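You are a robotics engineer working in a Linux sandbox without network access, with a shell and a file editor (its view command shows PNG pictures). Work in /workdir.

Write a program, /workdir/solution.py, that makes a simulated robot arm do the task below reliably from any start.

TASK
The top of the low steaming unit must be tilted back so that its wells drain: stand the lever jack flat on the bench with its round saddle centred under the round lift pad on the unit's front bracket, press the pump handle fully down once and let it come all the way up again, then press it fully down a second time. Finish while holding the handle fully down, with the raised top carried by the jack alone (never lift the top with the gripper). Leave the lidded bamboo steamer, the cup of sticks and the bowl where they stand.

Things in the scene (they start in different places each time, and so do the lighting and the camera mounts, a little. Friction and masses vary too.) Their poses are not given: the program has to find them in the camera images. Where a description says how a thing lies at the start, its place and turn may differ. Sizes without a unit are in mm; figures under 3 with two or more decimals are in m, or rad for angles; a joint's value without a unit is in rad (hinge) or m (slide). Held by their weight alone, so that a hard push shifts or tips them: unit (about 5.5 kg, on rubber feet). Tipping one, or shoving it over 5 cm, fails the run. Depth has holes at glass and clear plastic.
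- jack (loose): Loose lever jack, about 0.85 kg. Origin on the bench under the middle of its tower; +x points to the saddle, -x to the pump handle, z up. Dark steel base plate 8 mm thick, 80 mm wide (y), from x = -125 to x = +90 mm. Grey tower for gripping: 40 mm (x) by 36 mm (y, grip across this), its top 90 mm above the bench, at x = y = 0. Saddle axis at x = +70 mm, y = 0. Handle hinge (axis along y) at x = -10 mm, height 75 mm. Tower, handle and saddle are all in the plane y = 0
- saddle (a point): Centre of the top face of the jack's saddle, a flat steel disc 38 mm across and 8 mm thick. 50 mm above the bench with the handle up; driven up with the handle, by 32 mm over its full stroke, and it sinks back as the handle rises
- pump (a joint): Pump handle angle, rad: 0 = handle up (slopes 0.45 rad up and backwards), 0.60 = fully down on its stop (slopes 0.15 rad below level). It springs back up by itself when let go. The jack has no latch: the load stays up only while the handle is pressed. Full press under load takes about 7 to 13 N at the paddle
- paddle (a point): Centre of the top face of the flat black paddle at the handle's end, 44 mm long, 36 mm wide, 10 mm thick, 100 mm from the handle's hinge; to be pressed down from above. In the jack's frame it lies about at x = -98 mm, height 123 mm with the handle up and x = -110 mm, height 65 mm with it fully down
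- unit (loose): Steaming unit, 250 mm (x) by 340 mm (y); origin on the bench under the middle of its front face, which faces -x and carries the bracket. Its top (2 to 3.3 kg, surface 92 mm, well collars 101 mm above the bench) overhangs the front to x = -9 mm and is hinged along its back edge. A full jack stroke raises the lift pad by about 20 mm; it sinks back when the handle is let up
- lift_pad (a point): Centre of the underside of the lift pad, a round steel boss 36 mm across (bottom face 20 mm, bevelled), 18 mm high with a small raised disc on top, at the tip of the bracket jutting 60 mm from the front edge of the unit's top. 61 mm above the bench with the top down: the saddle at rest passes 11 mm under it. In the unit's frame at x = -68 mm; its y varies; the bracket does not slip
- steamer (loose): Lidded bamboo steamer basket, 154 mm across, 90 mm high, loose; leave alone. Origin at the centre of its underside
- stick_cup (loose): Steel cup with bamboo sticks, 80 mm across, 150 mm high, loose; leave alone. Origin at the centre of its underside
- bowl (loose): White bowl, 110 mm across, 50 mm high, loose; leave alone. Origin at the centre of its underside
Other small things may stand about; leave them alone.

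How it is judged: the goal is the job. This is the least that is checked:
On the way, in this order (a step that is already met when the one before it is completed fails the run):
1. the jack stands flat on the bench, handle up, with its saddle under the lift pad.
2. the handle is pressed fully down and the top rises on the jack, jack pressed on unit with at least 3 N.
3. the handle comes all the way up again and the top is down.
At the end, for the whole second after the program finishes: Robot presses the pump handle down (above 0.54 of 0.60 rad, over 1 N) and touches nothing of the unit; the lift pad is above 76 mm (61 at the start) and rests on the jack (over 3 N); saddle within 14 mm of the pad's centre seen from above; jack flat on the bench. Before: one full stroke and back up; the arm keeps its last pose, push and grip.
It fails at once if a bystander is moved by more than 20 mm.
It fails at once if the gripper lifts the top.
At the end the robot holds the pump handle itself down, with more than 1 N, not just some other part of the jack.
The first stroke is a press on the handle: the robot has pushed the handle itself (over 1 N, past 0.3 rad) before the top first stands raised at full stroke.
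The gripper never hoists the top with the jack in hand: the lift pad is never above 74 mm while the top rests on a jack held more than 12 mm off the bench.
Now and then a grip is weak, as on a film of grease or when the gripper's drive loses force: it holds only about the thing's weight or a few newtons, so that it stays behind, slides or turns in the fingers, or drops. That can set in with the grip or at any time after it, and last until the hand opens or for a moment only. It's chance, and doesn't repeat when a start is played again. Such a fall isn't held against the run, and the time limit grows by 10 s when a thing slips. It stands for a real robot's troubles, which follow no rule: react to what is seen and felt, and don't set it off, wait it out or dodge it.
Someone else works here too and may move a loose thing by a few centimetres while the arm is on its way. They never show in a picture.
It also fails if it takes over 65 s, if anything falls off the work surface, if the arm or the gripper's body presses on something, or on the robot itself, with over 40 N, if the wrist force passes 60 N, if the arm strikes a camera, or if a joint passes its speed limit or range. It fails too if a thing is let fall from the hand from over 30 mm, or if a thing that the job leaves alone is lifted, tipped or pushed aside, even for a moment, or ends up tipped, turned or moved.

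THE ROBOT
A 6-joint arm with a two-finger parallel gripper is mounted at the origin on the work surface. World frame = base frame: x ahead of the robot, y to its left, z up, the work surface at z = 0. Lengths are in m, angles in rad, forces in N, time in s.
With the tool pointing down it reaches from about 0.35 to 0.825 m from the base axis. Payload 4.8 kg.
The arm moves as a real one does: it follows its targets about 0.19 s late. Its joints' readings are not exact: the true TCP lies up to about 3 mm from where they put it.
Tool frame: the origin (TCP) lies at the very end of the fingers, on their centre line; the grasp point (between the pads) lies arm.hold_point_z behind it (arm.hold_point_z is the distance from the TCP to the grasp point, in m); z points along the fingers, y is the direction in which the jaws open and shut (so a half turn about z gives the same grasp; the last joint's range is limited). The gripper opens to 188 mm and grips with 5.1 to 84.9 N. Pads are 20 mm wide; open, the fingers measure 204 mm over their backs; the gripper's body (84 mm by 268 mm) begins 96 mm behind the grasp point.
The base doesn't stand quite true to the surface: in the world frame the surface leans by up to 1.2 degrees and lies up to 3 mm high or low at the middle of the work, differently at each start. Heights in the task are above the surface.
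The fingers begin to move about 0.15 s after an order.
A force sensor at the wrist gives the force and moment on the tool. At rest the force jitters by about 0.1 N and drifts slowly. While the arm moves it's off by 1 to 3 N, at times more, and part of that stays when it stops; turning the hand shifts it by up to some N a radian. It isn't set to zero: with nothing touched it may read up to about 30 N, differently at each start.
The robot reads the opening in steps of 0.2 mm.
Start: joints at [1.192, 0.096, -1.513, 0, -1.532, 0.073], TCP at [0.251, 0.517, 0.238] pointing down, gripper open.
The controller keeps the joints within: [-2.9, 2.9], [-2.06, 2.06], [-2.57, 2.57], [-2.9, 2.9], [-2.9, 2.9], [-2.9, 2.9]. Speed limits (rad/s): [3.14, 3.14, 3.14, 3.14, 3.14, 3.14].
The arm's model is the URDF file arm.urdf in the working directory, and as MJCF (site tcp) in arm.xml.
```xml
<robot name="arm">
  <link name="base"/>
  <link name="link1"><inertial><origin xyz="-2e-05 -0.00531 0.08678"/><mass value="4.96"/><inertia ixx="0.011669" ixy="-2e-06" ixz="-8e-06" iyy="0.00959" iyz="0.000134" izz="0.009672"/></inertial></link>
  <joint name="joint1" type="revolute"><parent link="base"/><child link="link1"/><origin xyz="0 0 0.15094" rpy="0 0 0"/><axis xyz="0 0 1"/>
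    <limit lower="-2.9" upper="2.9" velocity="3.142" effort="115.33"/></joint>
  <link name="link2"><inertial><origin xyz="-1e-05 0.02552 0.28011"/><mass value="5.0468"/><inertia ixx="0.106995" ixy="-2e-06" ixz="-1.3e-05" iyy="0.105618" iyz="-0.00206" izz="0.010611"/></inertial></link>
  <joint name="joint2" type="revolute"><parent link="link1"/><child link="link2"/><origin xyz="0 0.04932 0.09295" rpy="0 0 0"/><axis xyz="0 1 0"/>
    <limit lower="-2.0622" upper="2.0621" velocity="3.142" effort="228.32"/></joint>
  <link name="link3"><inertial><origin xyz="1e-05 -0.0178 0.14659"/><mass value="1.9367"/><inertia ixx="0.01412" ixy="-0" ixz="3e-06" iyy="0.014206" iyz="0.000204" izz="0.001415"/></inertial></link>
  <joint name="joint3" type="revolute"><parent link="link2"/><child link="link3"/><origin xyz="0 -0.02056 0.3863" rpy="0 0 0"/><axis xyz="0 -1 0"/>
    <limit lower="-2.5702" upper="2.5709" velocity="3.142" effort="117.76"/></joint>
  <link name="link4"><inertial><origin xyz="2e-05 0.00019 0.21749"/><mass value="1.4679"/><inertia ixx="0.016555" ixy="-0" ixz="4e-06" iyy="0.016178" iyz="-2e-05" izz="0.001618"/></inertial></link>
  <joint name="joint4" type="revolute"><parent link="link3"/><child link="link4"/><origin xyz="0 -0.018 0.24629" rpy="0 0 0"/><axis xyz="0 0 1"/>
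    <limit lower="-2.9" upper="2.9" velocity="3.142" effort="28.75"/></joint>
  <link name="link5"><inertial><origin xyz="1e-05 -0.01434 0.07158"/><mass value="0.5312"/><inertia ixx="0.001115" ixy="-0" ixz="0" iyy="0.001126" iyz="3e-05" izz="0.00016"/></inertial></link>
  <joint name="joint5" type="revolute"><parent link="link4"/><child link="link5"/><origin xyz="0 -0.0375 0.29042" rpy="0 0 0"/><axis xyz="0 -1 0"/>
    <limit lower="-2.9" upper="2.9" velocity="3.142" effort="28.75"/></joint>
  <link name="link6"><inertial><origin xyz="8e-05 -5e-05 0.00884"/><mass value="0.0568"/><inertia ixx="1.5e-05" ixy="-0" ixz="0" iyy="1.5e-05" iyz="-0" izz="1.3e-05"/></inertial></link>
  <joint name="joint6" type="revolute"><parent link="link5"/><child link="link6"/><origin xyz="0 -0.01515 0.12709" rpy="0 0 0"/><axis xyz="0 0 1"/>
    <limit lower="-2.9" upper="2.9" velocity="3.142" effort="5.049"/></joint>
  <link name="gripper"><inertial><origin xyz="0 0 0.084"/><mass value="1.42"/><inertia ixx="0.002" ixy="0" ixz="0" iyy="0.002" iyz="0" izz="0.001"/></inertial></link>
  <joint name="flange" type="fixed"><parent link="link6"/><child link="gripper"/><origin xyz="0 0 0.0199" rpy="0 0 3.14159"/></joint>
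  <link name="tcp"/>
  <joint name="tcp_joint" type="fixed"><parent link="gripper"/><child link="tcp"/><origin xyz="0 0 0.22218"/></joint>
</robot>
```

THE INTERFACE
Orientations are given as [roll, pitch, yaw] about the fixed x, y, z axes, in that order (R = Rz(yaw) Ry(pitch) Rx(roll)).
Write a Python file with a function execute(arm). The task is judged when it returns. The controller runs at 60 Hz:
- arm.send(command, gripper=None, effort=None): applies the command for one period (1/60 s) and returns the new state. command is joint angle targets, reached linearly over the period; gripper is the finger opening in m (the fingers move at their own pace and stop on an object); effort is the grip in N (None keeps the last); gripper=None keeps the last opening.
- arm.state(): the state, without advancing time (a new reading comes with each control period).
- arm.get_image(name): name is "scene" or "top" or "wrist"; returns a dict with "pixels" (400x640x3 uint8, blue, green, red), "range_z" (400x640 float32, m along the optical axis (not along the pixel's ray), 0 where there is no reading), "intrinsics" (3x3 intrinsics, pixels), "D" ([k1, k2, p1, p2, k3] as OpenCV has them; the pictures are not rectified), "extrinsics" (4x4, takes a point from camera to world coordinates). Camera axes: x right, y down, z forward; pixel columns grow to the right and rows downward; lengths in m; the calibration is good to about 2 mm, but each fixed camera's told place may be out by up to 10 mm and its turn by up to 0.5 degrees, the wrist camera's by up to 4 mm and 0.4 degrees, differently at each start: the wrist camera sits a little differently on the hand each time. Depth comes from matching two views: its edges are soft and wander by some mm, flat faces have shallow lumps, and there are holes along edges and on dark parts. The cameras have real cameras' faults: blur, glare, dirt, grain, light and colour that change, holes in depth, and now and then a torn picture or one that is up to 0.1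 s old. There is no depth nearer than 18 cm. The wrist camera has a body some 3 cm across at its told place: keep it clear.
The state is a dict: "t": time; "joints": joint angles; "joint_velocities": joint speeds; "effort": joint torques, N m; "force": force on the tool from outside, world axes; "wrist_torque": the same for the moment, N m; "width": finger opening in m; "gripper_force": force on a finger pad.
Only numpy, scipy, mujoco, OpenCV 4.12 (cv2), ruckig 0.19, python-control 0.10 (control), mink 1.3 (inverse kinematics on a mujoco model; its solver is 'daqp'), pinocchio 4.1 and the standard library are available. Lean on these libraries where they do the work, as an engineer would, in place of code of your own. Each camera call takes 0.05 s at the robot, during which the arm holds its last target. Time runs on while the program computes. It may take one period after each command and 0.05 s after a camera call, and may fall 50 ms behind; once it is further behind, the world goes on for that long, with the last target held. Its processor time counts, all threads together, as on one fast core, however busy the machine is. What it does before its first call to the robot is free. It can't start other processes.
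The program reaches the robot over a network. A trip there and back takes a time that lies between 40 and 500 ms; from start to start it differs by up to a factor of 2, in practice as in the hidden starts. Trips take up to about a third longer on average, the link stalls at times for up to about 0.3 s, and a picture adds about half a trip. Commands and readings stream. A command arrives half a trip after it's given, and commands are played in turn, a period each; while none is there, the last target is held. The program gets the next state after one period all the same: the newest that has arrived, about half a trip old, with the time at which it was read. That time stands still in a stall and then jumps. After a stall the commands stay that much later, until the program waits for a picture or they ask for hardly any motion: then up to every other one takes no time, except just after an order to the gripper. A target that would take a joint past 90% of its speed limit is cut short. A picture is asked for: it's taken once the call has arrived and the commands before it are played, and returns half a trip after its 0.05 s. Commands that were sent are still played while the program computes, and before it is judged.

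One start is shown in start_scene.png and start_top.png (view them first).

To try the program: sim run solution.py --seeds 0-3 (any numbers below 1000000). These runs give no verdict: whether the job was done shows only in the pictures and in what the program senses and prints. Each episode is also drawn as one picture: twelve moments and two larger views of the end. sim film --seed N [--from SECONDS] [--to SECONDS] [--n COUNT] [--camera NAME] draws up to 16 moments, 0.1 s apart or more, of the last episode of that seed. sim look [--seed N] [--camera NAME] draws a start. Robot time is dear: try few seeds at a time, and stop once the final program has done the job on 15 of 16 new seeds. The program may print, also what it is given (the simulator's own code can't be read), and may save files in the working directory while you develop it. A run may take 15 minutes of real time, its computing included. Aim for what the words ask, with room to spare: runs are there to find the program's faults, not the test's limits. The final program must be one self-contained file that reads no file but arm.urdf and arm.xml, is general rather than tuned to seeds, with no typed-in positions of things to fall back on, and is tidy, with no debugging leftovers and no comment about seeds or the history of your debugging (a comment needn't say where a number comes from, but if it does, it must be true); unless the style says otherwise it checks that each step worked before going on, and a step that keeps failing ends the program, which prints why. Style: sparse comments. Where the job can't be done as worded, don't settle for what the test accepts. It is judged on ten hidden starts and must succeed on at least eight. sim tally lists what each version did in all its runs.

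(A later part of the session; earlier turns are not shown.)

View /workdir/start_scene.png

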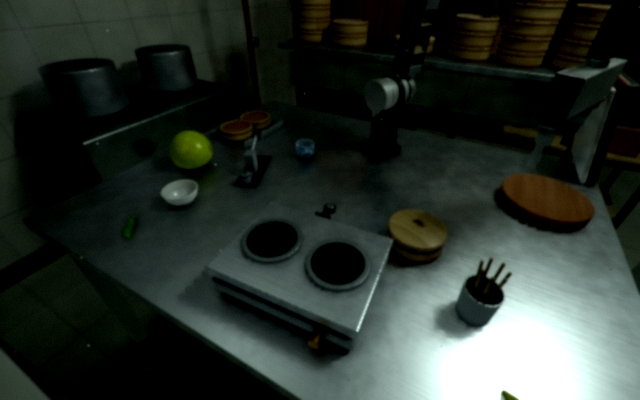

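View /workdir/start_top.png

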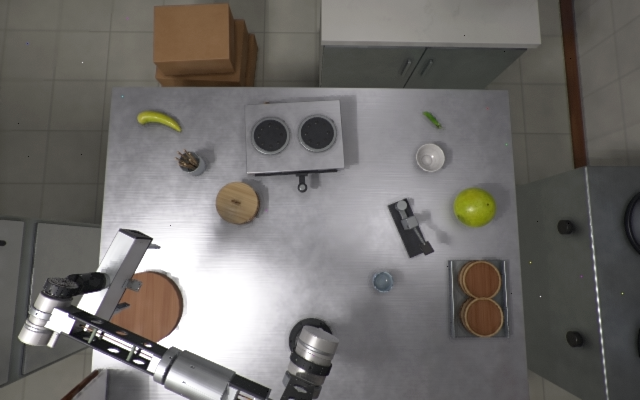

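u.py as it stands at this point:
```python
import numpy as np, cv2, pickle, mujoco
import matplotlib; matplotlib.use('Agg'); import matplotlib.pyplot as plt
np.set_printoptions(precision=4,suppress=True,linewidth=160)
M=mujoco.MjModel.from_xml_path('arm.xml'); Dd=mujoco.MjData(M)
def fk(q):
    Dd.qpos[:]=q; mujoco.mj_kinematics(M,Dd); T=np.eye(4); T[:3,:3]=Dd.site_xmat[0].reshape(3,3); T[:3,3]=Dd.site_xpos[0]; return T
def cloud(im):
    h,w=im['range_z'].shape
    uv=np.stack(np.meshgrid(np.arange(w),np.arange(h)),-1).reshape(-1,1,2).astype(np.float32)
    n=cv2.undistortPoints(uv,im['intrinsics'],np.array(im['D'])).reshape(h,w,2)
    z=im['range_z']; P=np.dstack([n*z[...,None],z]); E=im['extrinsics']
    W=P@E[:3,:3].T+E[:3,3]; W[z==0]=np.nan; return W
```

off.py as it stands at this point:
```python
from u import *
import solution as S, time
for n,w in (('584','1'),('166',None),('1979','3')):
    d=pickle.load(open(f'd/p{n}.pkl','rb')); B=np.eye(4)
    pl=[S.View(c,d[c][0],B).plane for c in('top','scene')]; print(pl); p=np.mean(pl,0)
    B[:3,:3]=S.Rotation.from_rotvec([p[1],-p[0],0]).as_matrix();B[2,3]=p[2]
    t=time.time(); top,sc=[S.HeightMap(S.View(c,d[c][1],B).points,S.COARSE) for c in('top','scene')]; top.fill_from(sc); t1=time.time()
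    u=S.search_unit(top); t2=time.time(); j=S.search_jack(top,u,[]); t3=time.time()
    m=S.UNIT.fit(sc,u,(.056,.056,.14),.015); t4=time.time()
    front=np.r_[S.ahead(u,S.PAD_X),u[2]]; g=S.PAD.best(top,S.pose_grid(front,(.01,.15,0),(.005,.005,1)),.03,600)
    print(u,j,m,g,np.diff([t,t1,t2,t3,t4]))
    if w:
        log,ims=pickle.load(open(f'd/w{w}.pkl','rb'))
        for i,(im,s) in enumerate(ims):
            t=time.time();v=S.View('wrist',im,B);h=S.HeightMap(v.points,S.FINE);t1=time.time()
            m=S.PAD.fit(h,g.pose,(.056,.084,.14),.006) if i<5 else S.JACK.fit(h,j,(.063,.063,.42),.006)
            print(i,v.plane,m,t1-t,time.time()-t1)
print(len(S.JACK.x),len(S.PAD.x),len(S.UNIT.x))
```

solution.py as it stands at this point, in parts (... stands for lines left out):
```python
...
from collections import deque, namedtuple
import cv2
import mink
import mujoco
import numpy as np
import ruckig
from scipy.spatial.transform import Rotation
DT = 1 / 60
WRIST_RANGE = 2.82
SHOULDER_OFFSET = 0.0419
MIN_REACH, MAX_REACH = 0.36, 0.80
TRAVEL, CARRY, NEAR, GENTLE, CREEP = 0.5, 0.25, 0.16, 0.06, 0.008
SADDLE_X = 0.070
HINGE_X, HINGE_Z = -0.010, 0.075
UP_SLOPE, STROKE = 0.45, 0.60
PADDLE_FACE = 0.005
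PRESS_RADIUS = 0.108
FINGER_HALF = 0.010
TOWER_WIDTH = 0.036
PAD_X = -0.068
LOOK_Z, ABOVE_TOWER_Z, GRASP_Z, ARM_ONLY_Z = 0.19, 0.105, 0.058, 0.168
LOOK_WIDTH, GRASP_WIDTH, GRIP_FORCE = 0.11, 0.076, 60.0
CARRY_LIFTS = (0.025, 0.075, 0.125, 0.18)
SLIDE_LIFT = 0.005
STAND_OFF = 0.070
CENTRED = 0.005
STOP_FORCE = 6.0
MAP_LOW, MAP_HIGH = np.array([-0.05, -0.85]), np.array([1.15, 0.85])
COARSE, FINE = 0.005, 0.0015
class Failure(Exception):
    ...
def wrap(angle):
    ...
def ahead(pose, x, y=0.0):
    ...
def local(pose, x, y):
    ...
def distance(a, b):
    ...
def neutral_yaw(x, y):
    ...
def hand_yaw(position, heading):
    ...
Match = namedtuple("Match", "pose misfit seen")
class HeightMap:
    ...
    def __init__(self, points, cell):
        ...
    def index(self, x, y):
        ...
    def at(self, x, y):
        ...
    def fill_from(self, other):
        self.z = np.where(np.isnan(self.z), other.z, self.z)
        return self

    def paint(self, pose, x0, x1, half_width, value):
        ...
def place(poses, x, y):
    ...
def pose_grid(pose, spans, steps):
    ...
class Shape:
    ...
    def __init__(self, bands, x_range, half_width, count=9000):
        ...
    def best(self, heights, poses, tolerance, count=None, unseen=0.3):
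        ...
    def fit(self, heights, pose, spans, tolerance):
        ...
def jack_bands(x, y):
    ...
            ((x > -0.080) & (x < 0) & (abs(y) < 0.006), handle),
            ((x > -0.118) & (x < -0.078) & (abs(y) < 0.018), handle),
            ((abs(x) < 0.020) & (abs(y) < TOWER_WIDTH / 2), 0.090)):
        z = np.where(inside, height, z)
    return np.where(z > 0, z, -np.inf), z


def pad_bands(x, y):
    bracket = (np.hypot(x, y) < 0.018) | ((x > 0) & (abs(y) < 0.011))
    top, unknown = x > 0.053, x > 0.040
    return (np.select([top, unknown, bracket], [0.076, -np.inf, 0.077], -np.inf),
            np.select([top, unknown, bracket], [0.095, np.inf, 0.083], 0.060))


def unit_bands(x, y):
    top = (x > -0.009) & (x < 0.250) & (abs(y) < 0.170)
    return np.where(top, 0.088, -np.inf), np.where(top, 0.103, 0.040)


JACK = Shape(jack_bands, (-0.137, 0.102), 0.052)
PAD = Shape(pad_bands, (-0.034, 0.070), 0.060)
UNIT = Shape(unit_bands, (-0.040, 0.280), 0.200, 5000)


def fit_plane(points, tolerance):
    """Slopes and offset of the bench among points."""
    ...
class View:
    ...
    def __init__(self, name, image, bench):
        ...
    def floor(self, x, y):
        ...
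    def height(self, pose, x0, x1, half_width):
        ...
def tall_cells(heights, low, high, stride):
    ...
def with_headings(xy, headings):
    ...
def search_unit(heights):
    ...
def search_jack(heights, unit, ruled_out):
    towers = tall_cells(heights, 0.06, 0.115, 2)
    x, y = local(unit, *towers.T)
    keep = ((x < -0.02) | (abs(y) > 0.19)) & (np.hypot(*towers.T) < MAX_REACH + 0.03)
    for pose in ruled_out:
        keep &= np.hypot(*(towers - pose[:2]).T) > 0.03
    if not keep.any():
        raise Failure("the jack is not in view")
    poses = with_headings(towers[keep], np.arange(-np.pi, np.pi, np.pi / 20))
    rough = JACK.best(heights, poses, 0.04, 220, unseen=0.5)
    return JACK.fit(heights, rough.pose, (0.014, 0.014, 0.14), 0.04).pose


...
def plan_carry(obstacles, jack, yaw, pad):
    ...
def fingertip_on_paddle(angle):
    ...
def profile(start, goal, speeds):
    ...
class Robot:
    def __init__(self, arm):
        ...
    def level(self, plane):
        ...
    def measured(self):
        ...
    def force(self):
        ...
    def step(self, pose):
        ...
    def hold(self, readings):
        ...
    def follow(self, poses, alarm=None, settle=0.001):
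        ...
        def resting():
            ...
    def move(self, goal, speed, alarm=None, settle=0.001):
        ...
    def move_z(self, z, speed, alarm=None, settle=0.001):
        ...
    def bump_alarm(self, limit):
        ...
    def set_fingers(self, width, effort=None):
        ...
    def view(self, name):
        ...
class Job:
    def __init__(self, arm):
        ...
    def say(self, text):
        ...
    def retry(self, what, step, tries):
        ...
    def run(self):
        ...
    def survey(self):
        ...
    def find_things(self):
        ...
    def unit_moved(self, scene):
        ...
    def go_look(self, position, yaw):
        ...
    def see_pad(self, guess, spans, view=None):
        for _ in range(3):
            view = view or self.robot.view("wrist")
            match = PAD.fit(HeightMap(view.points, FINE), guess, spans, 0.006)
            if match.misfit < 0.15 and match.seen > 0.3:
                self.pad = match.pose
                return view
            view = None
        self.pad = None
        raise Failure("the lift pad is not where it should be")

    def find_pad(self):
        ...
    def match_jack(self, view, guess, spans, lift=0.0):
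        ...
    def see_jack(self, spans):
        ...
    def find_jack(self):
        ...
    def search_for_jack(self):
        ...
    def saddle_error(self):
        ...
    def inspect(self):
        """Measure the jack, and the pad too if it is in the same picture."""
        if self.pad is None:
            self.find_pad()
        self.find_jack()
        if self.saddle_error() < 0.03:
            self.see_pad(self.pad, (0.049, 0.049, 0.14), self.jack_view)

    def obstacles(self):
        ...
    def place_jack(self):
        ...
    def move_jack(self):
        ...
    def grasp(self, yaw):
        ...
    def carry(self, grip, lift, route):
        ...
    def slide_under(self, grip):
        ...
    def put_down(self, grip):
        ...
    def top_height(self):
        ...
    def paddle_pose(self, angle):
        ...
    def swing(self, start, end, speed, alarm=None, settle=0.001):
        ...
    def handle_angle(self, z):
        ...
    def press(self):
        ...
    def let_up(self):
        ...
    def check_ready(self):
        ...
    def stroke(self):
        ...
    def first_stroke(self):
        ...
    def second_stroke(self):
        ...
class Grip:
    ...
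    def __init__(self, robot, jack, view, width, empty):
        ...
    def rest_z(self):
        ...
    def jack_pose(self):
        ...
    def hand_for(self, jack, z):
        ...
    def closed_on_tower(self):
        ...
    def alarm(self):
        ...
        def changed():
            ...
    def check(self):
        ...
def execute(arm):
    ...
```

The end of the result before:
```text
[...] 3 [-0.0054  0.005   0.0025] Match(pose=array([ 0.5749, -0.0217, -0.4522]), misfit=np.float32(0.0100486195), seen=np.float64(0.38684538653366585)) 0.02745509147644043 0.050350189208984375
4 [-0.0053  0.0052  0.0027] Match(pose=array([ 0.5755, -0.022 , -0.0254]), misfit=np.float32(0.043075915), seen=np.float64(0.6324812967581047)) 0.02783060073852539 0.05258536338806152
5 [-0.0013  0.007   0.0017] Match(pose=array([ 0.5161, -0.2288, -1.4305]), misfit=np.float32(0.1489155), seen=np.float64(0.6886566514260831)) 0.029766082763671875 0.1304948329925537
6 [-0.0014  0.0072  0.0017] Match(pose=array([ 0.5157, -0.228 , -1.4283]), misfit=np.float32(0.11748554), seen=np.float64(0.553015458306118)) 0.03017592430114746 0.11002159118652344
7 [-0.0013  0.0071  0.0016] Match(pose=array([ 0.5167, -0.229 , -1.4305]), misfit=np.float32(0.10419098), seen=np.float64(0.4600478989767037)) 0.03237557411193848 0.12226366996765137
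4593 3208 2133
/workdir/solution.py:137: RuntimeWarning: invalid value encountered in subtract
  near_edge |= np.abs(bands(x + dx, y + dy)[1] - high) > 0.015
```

```bash
cd /workdir; cat > off2.py <<'E'
from u import *
import solution as S
f,a=plt.subplots(3,3,figsize=(24,18))
def show(ax,h,pose,xr,yr,vm):
    x,y=np.meshgrid(np.arange(*xr,.001),np.arange(-yr,yr,.001))
    ax.imshow(h.at(*S.ahead(pose,x,y)),extent=[*xr,yr,-yr],vmin=0,vmax=vm,cmap='turbo');ax.grid()
for r,(n,w) in enumerate((('584','1'),('1979','3'))):
    d=pickle.load(open(f'd/p{n}.pkl','rb')); B=np.eye(4)
    p=np.mean([S.View(c,d[c][0],B).plane for c in('top','scene')],0)
    B[:3,:3]=S.Rotation.from_rotvec([p[1],-p[0],0]).as_matrix();B[2,3]=p[2]
    top,sc=[S.HeightMap(S.View(c,d[c][1],B).points,S.COARSE) for c in('top','scene')]
    u=S.search_unit(top);j=S.search_jack(top,u,[]);m=S.UNIT.fit(sc,u,(.056,.056,.14),.015)
    show(a[r,0],top,u,(-.1,.32),.24,.12);show(a[r,1],sc,m.pose,(-.1,.32),.24,.12)
    log,ims=pickle.load(open(f'd/w{w}.pkl','rb'))
    h=S.HeightMap(S.View('wrist',ims[5][0],B).points,S.FINE);m=S.JACK.fit(h,j,(.063,.063,.42),.006)
    show(a[r,2],h,m.pose,(-.14,.11),.06,.13)
    J=S.JACK;z=h.at(*S.ahead(m.pose,J.x,J.y));e=np.where(z>J.high,z-J.high,np.minimum(z-J.low,0))
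    a[2,r].scatter(J.x,J.y,c=e,vmin=-.006,vmax=.006,cmap='coolwarm');a[2,r].set_aspect(1)
plt.tight_layout(); plt.savefig('m.png',dpi=80)
E
python off2.py
```

View /workdir/m.png

```text
/workdir/solution.py:137: RuntimeWarning: invalid value encountered in subtract
  near_edge |= np.abs(bands(x + dx, y + dy)[1] - high) > 0.015
```

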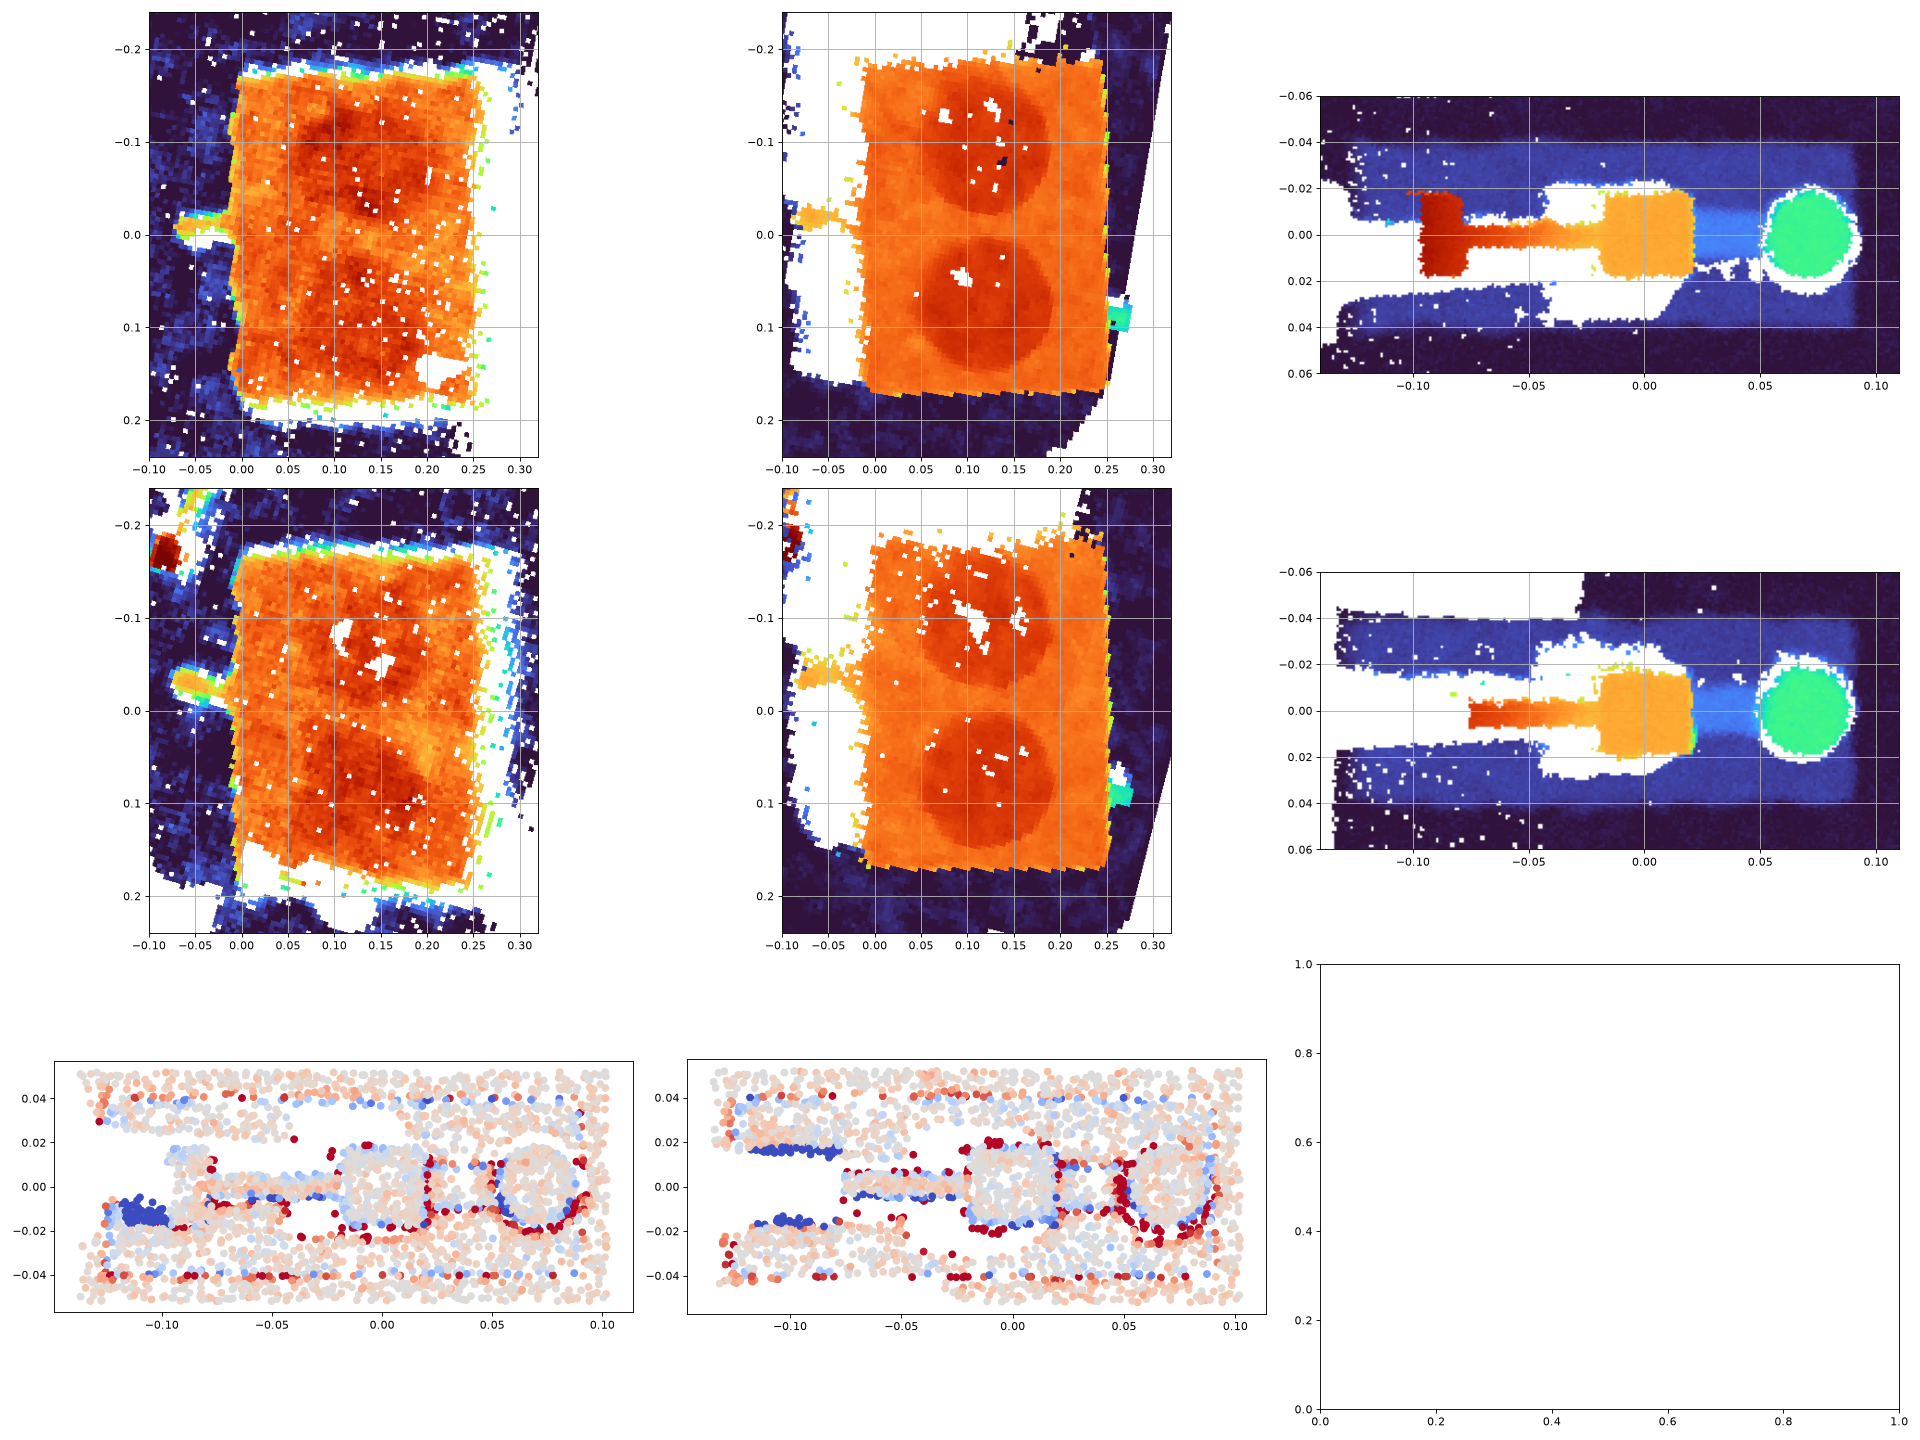

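```bash
cd /workdir; python - <<'E'
s=open('solution.py').read()
def rep(a,b,n=1):
    global s
    assert s.count(a)>=1,a
    s=s.replace(a,b)
rep("""        self.z = np.where(np.isnan(self.z), other.z, self.z)
""","""        holes = cv2.morphologyEx(np.isnan(self.z).astype(np.uint8), cv2.MORPH_OPEN, np.ones((4, 4), np.uint8))
        self.z = np.where((holes > 0) & np.isnan(self.z), other.z, self.z)
""")
rep("near_edge |= np.abs(bands(x + dx, y + dy)[1] - high) > 0.015","near_edge |= ~np.isclose(bands(x + dx, y + dy)[1], high, atol=0.015)")
rep("(abs(y) < 0.170)","(abs(y) < 0.176)")
rep("""def pad_bands""",'''def close_jack_bands(x, y):
    """From close by, the camera may see past the paddle to the plate beneath it."""
    low, high = jack_bands(x, y)
    return np.where(x < -0.078, np.minimum(low, 0.008), low), high


def pad_bands''')
rep("JACK = Shape(jack_bands, (-0.137, 0.102), 0.052)","DISTANT_JACK = Shape(jack_bands, (-0.137, 0.102), 0.052, 4000)\nJACK = Shape(close_jack_bands, (-0.137, 0.102), 0.052, 7000)")
rep("rough = JACK.best","rough = DISTANT_JACK.best"); rep("return JACK.fit(heights, rough","return DISTANT_JACK.fit(heights, rough")
rep("match.misfit < 0.15 and","match.misfit < 0.1 and")
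rep("""                self.pad = match.pose
""","""                self.pad = np.r_[match.pose[:2], match.pose[2] if spans[2] else guess[2]]
""")
rep("self.see_pad(self.pad, (0.049, 0.049, 0.14)","self.see_pad(self.pad, (0.049, 0.049, 0)")
open('solution.py','w').write(s)
E
OMP_NUM_THREADS=1 python off.py | cut -c1-260
cat > hook.py <<'E'

_execute = execute
def execute(arm):
    import pickle
    class A:
        def __init__(s): s.log=[]; s.ims=[]
        def state(s): return arm.state()
        def send(s,q,g=None,e=None):
            st=arm.send(q,g,e); s.log.append((q,g,st)); return st
        def get_image(s,n):
            im=arm.get_image(n); s.ims.append((n,arm.state(),im)); return im
    a=A(); tag='%05d'%(abs(arm.state()['force'][0])*1000); print('tag',tag)
    of=Shape.fit; fits=[]
    def fit(self,*k):
        m=of(self,*k); fits.append((a.log[-1][2]['t'] if a.log else 0,{id(JACK):'J',id(PAD):'P',id(UNIT):'U'}.get(id(self),'D'),tuple(m))); return m
    Shape.fit=fit
    try: _execute(a)
    finally:
        print('misfit max',{k:round(float(max([m[1] for t,n,m in fits if n==k] or [0])),3) for k in 'JPUD'},'seen min',{k:round(float(min([m[2] for t,n,m in fits if n==k] or [0])),2) for k in 'JP'})
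        pickle.dump((a.log,a.ims,fits),open(f'd/r{tag}.pkl','wb'))
E
cat > pl.py <<'E'
from u import *
import sys
log,ims,fits=pickle.load(open(f'd/r{sys.argv[1]}.pkl','rb'))
for f in fits: print('%.1f'%f[0],f[1],f[2][0],'%.3f %.2f'%f[2][1:])
t0,t1=(map(float,sys.argv[2:4]) if len(sys.argv)>2 else (0,99))
log=[l for l in log if t0<l[2]['t']<t1]
f,a=plt.subplots(5,1,figsize=(20,14),sharex=True); t=[s['t'] for q,g,s in log]
P=np.array([fk(s['joints'])[:3,3] for q,g,s in log]);C=np.array([fk(q)[:3,3] for q,g,s in log])
a[0].plot(t,P[:,2],t,C[:,2]);a[1].plot(t,(P-C)*1e3);a[1].set_ylim(-8,8)
a[2].plot(t,[s['force'] for q,g,s in log]);a[3].plot(t,[(s['width']*1e3,s['gripper_force']) for q,g,s in log]);a[4].plot(t,[s['wrist_torque'] for q,g,s in log])
for x in a: x.grid()
for n,s,im in ims:
    if t0<s['t']<t1:a[0].axvline(s['t'],c='k',lw=.4)
plt.tight_layout(); plt.savefig('m.png',dpi=90)
E
cat > go.sh <<'E'
cat solution.py hook.py > dbg.py; sim run dbg.py --seeds $1
E
sh go.sh 3
```

```text
[array([-0.0184,  0.0059,  0.0039]), array([-0.0152,  0.0021, -0.0016])]
[ 0.6849  0.0836 -0.1867] [ 0.4466  0.4009 -2.7006] Match(pose=array([ 0.7066,  0.0747, -0.1912]), misfit=np.float32(0.10155932), seen=np.float64(0.8675373134328358)) Match(pose=array([ 0.626 ,  0.0845, -0.1867]), misfit=np.float32(0.054413743), seen=np.float6
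0 [-0.006  -0.0063  0.0123] Match(pose=array([ 0.6226,  0.0713, -0.1694]), misfit=np.float32(0.012872326), seen=np.float64(0.815149625935162)) 0.06356954574584961 0.05505871772766113
1 [-0.0061 -0.0062  0.0121] Match(pose=array([ 0.622 ,  0.0715, -0.1957]), misfit=np.float32(0.028749485), seen=np.float64(0.7634039900249376)) 0.02733445167541504 0.05268120765686035
2 [-0.0059 -0.0064  0.0116] Match(pose=array([ 0.5918,  0.0692, -0.0187]), misfit=np.float32(0.16883874), seen=np.float64(0.7125935162094763)) 0.027685880661010742 0.04899716377258301
3 [-0.0059 -0.0064  0.0114] Match(pose=array([ 0.5947,  0.0719, -0.1139]), misfit=np.float32(0.17167845), seen=np.float64(0.6836034912718204)) 0.028575420379638672 0.05066871643066406
4 [-0.006  -0.0064  0.0121] Match(pose=array([ 0.6234,  0.0703, -0.0422]), misfit=np.float32(0.030012686), seen=np.float64(0.6187655860349127)) 0.02889394760131836 0.052147865295410156
5 [-0.0011 -0.0092  0.0111] Match(pose=array([ 0.4567,  0.3844, -2.7544]), misfit=np.float32(0.10194467), seen=np.float64(0.7265714285714285)) 0.028525114059448242 0.09527206420898438
6 [-0.0008 -0.0089  0.0106] Match(pose=array([ 0.4563,  0.3842, -2.7409]), misfit=np.float32(0.09079555), seen=np.float64(0.6808571428571428)) 0.029109716415405273 0.09821581840515137
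7 [-0.0009 -0.0091  0.0104] Match(pose=array([ 0.4564,  0.3845, -2.7471]), misfit=np.float32(0.088642955), seen=np.float64(0.564)) 0.028573989868164062 0.07102251052856445
[array([0.0045, 0.0162, 0.0068]), array([ 0.0021,  0.0202, -0.0032])]
[ 0.7035  0.0595 -0.0903] [0.5747 0.3509 2.004 ] Match(pose=array([ 0.7013,  0.0669, -0.0903]), misfit=np.float32(0.090524904), seen=np.float64(0.8325559701492538)) Match(pose=array([ 0.6471,  0.0796, -0.0903]), misfit=np.float32(0.05203346), seen=np.float64(0
[array([ 0.0159,  0.001 , -0.0043]), array([ 0.021 ,  0.002 , -0.0158])]
[ 0.6418 -0.0114 -0.2657] [ 0.5303 -0.2567 -1.4395] Match(pose=array([ 0.6575, -0.001 , -0.25  ]), misfit=np.float32(0.086015224), seen=np.float64(0.8456156716417911)) Match(pose=array([ 0.5779, -0.0251, -0.2657]), misfit=np.float32(0.04089489), seen=np.float6
0 [-0.0053  0.0051  0.003 ] Match(pose=array([ 0.5744, -0.0211, -0.2506]), misfit=np.float32(0.016641015), seen=np.float64(0.8110972568578554)) 0.03194546699523926 0.05197548866271973
1 [-0.0054  0.0052  0.003 ] Match(pose=array([ 0.5717, -0.0212, -0.2478]), misfit=np.float32(0.03225077), seen=np.float64(0.7674563591022444)) 0.02463388442993164 0.05047106742858887
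2 [-0.0055  0.0053  0.0026] Match(pose=array([ 0.5594, -0.0228, -0.3217]), misfit=np.float32(0.12437214), seen=np.float64(0.5551745635910225)) 0.025738000869750977 0.04487872123718262
3 [-0.0054  0.005   0.0025] Match(pose=array([ 0.5706, -0.0223, -0.3693]), misfit=np.float32(0.07176614), seen=np.float64(0.428927680798005)) 0.027658700942993164 0.04885244369506836
4 [-0.0053  0.0052  0.0027] Match(pose=array([ 0.5755, -0.0224, -0.0518]), misfit=np.float32(0.045104746), seen=np.float64(0.6327930174563591)) 0.027701854705810547 0.03514909744262695
5 [-0.0013  0.007   0.0017] Match(pose=array([ 0.5158, -0.2276, -1.435 ]), misfit=np.float32(0.13020003), seen=np.float64(0.6865714285714286)) 0.021671772003173828 0.08493828773498535
6 [-0.0014  0.0072  0.0017] Match(pose=array([ 0.516 , -0.229 , -1.4568]), misfit=np.float32(0.11683042), seen=np.float64(0.572)) 0.045143842697143555 0.08119511604309082
7 [-0.0013  0.0071  0.0016] Match(pose=array([ 0.516 , -0.229 , -1.4322]), misfit=np.float32(0.10656782), seen=np.float64(0.44342857142857145)) 0.027678251266479492 0.0851736068725586
3500 3208 2144
seed 3: stopped at 65.00 s: out of time (65.0 s, 1.07 s of it while the program computed)
  peaks (forces smoothed over 0.04 s; joint_speed as a share of its limit): {'wrist_N': 19.57, 'joint_speed': 0.42}; upsets: ['jack was moved 25 mm at 2.5 s']
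  printed:
    Traceback (most recent call last):
      File "/workdir/dbg.py", line 873, in execute
        try: _execute(a)
             ~~~~~~~~^^^
      File "/workdir/dbg.py", line 854, in execute
        Job(arm).run()
        ~~~~~~~~~~~~^^
      File "/workdir/dbg.py", line 494, in run
        self.retry("the second stroke", self.second_stroke, 3)
        ~~~~~~~~~~^^^^^^^^^^^^^^^^^^^^^^^^^^^^^^^^^^^^^^^^^^^^
      File "/workdir/dbg.py", line 484, in retry
        return step()
      File "/workdir/dbg.py", line 795, in second_stroke
        self.check_ready()
        ~~~~~~~~~~~~~~~~^^
      File "/workdir/dbg.py", line 776, in check_ready
        self.retry("centring the jack", self.place_jack, 3)
        ~~~~~~~~~~^^^^^^^^^^^^^^^^^^^^^^^^^^^^^^^^^^^^^^^^^
      File "/workdir/dbg.py", line 484, in retry
        return step()
      File "/workdir/dbg.py", line 617, in place_jack
        self.inspect()
        ~~~~~~~~~~~~^^
      File "/workdir/dbg.py", line 599, in inspect
        self.see_pad(self.pad, (0.049, 0.049, 0), self.jack_view)
        ~~~~~~~~~~~~^^^^^^^^^^^^^^^^^^^^^^^^^^^^^^^^^^^^^^^^^^^^^
      File "/workdir/dbg.py", line 531, in see_pad
        view = view or self.robot.view("wrist")
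                       ~~~~~~~~~~~~~~~^^^^^^^^^
      File "/workdir/dbg.py", line 462, in view
        view = View(name, self.arm.get_image(name), self.bench)
                          ~~~~~~~~~~~~~~~~~~^^^^^^
      File "/workdir/dbg.py", line 867, in get_image
        im=arm.get_image(n); s.ims.append((n,arm.state(),im)); return im
    Over: ended
    
    During handling of the above exception, another exception occurred:
    
    Traceback (most recent call last):
      File "/workdir/dbg.py", line 876, in execute
        pickle.dump((a.log,a.ims,fits),open(f'd/r{tag}.pkl','wb'))
        ~~~~~~~~~~~^^^^^^^^^^^^^^^^^^^^^^^^^^^^^^^^^^^^^^^^^^^^^^^
    OSError: [Errno 27] File too large
    tag 01979
      2.7 s  lift pad at [ 0.575 -0.022 -0.253]
      4.2 s  jack at [ 0.516 -0.228 -1.441]
      8.2 s  carrying it 25 mm above the bench in 2 leg(s)
     18.4 s  saddle 3.9 mm from the pad's centre
     26.0 s  handle down at 0.64 rad, load 8.4 N, push 10.8 N, top's front up 15 mm
     28.7 s  jack at [ 0.51  -0.004 -0.274]
     35.8 s  centring the jack: the jack shifted in the fingers
     37.6 s  jack at [ 0.51  -0.002 -0.27 ]
     47.3 s  centring the jack: the lift pad is not where it should be
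     48.6 s  lift pad at [ 0.575 -0.02  -0.297]
     49.5 s  jack at [ 0.514 -0.004 -0.283]
     59.2 s  centring the jack: the lift pad is not where it should be
     59.2 s  the second stroke: centring the jack failed 3 times
     60.8 s  lift pad at [ 0.576 -0.021 -0.283]
     62.0 s  centring the jack: the lift pad is not where it should be
     63.6 s  lift pad at [ 0.575 -0.021 -0.294]
    misfit max {'J': 0.167, 'P': 0.158, 'U': 0.124, 'D': 0.178} seen min {'J': 0.2, 'P': 0.6}
seed 3 drawn, picture: /workdir/pics/film_6_3.png
1 run
```

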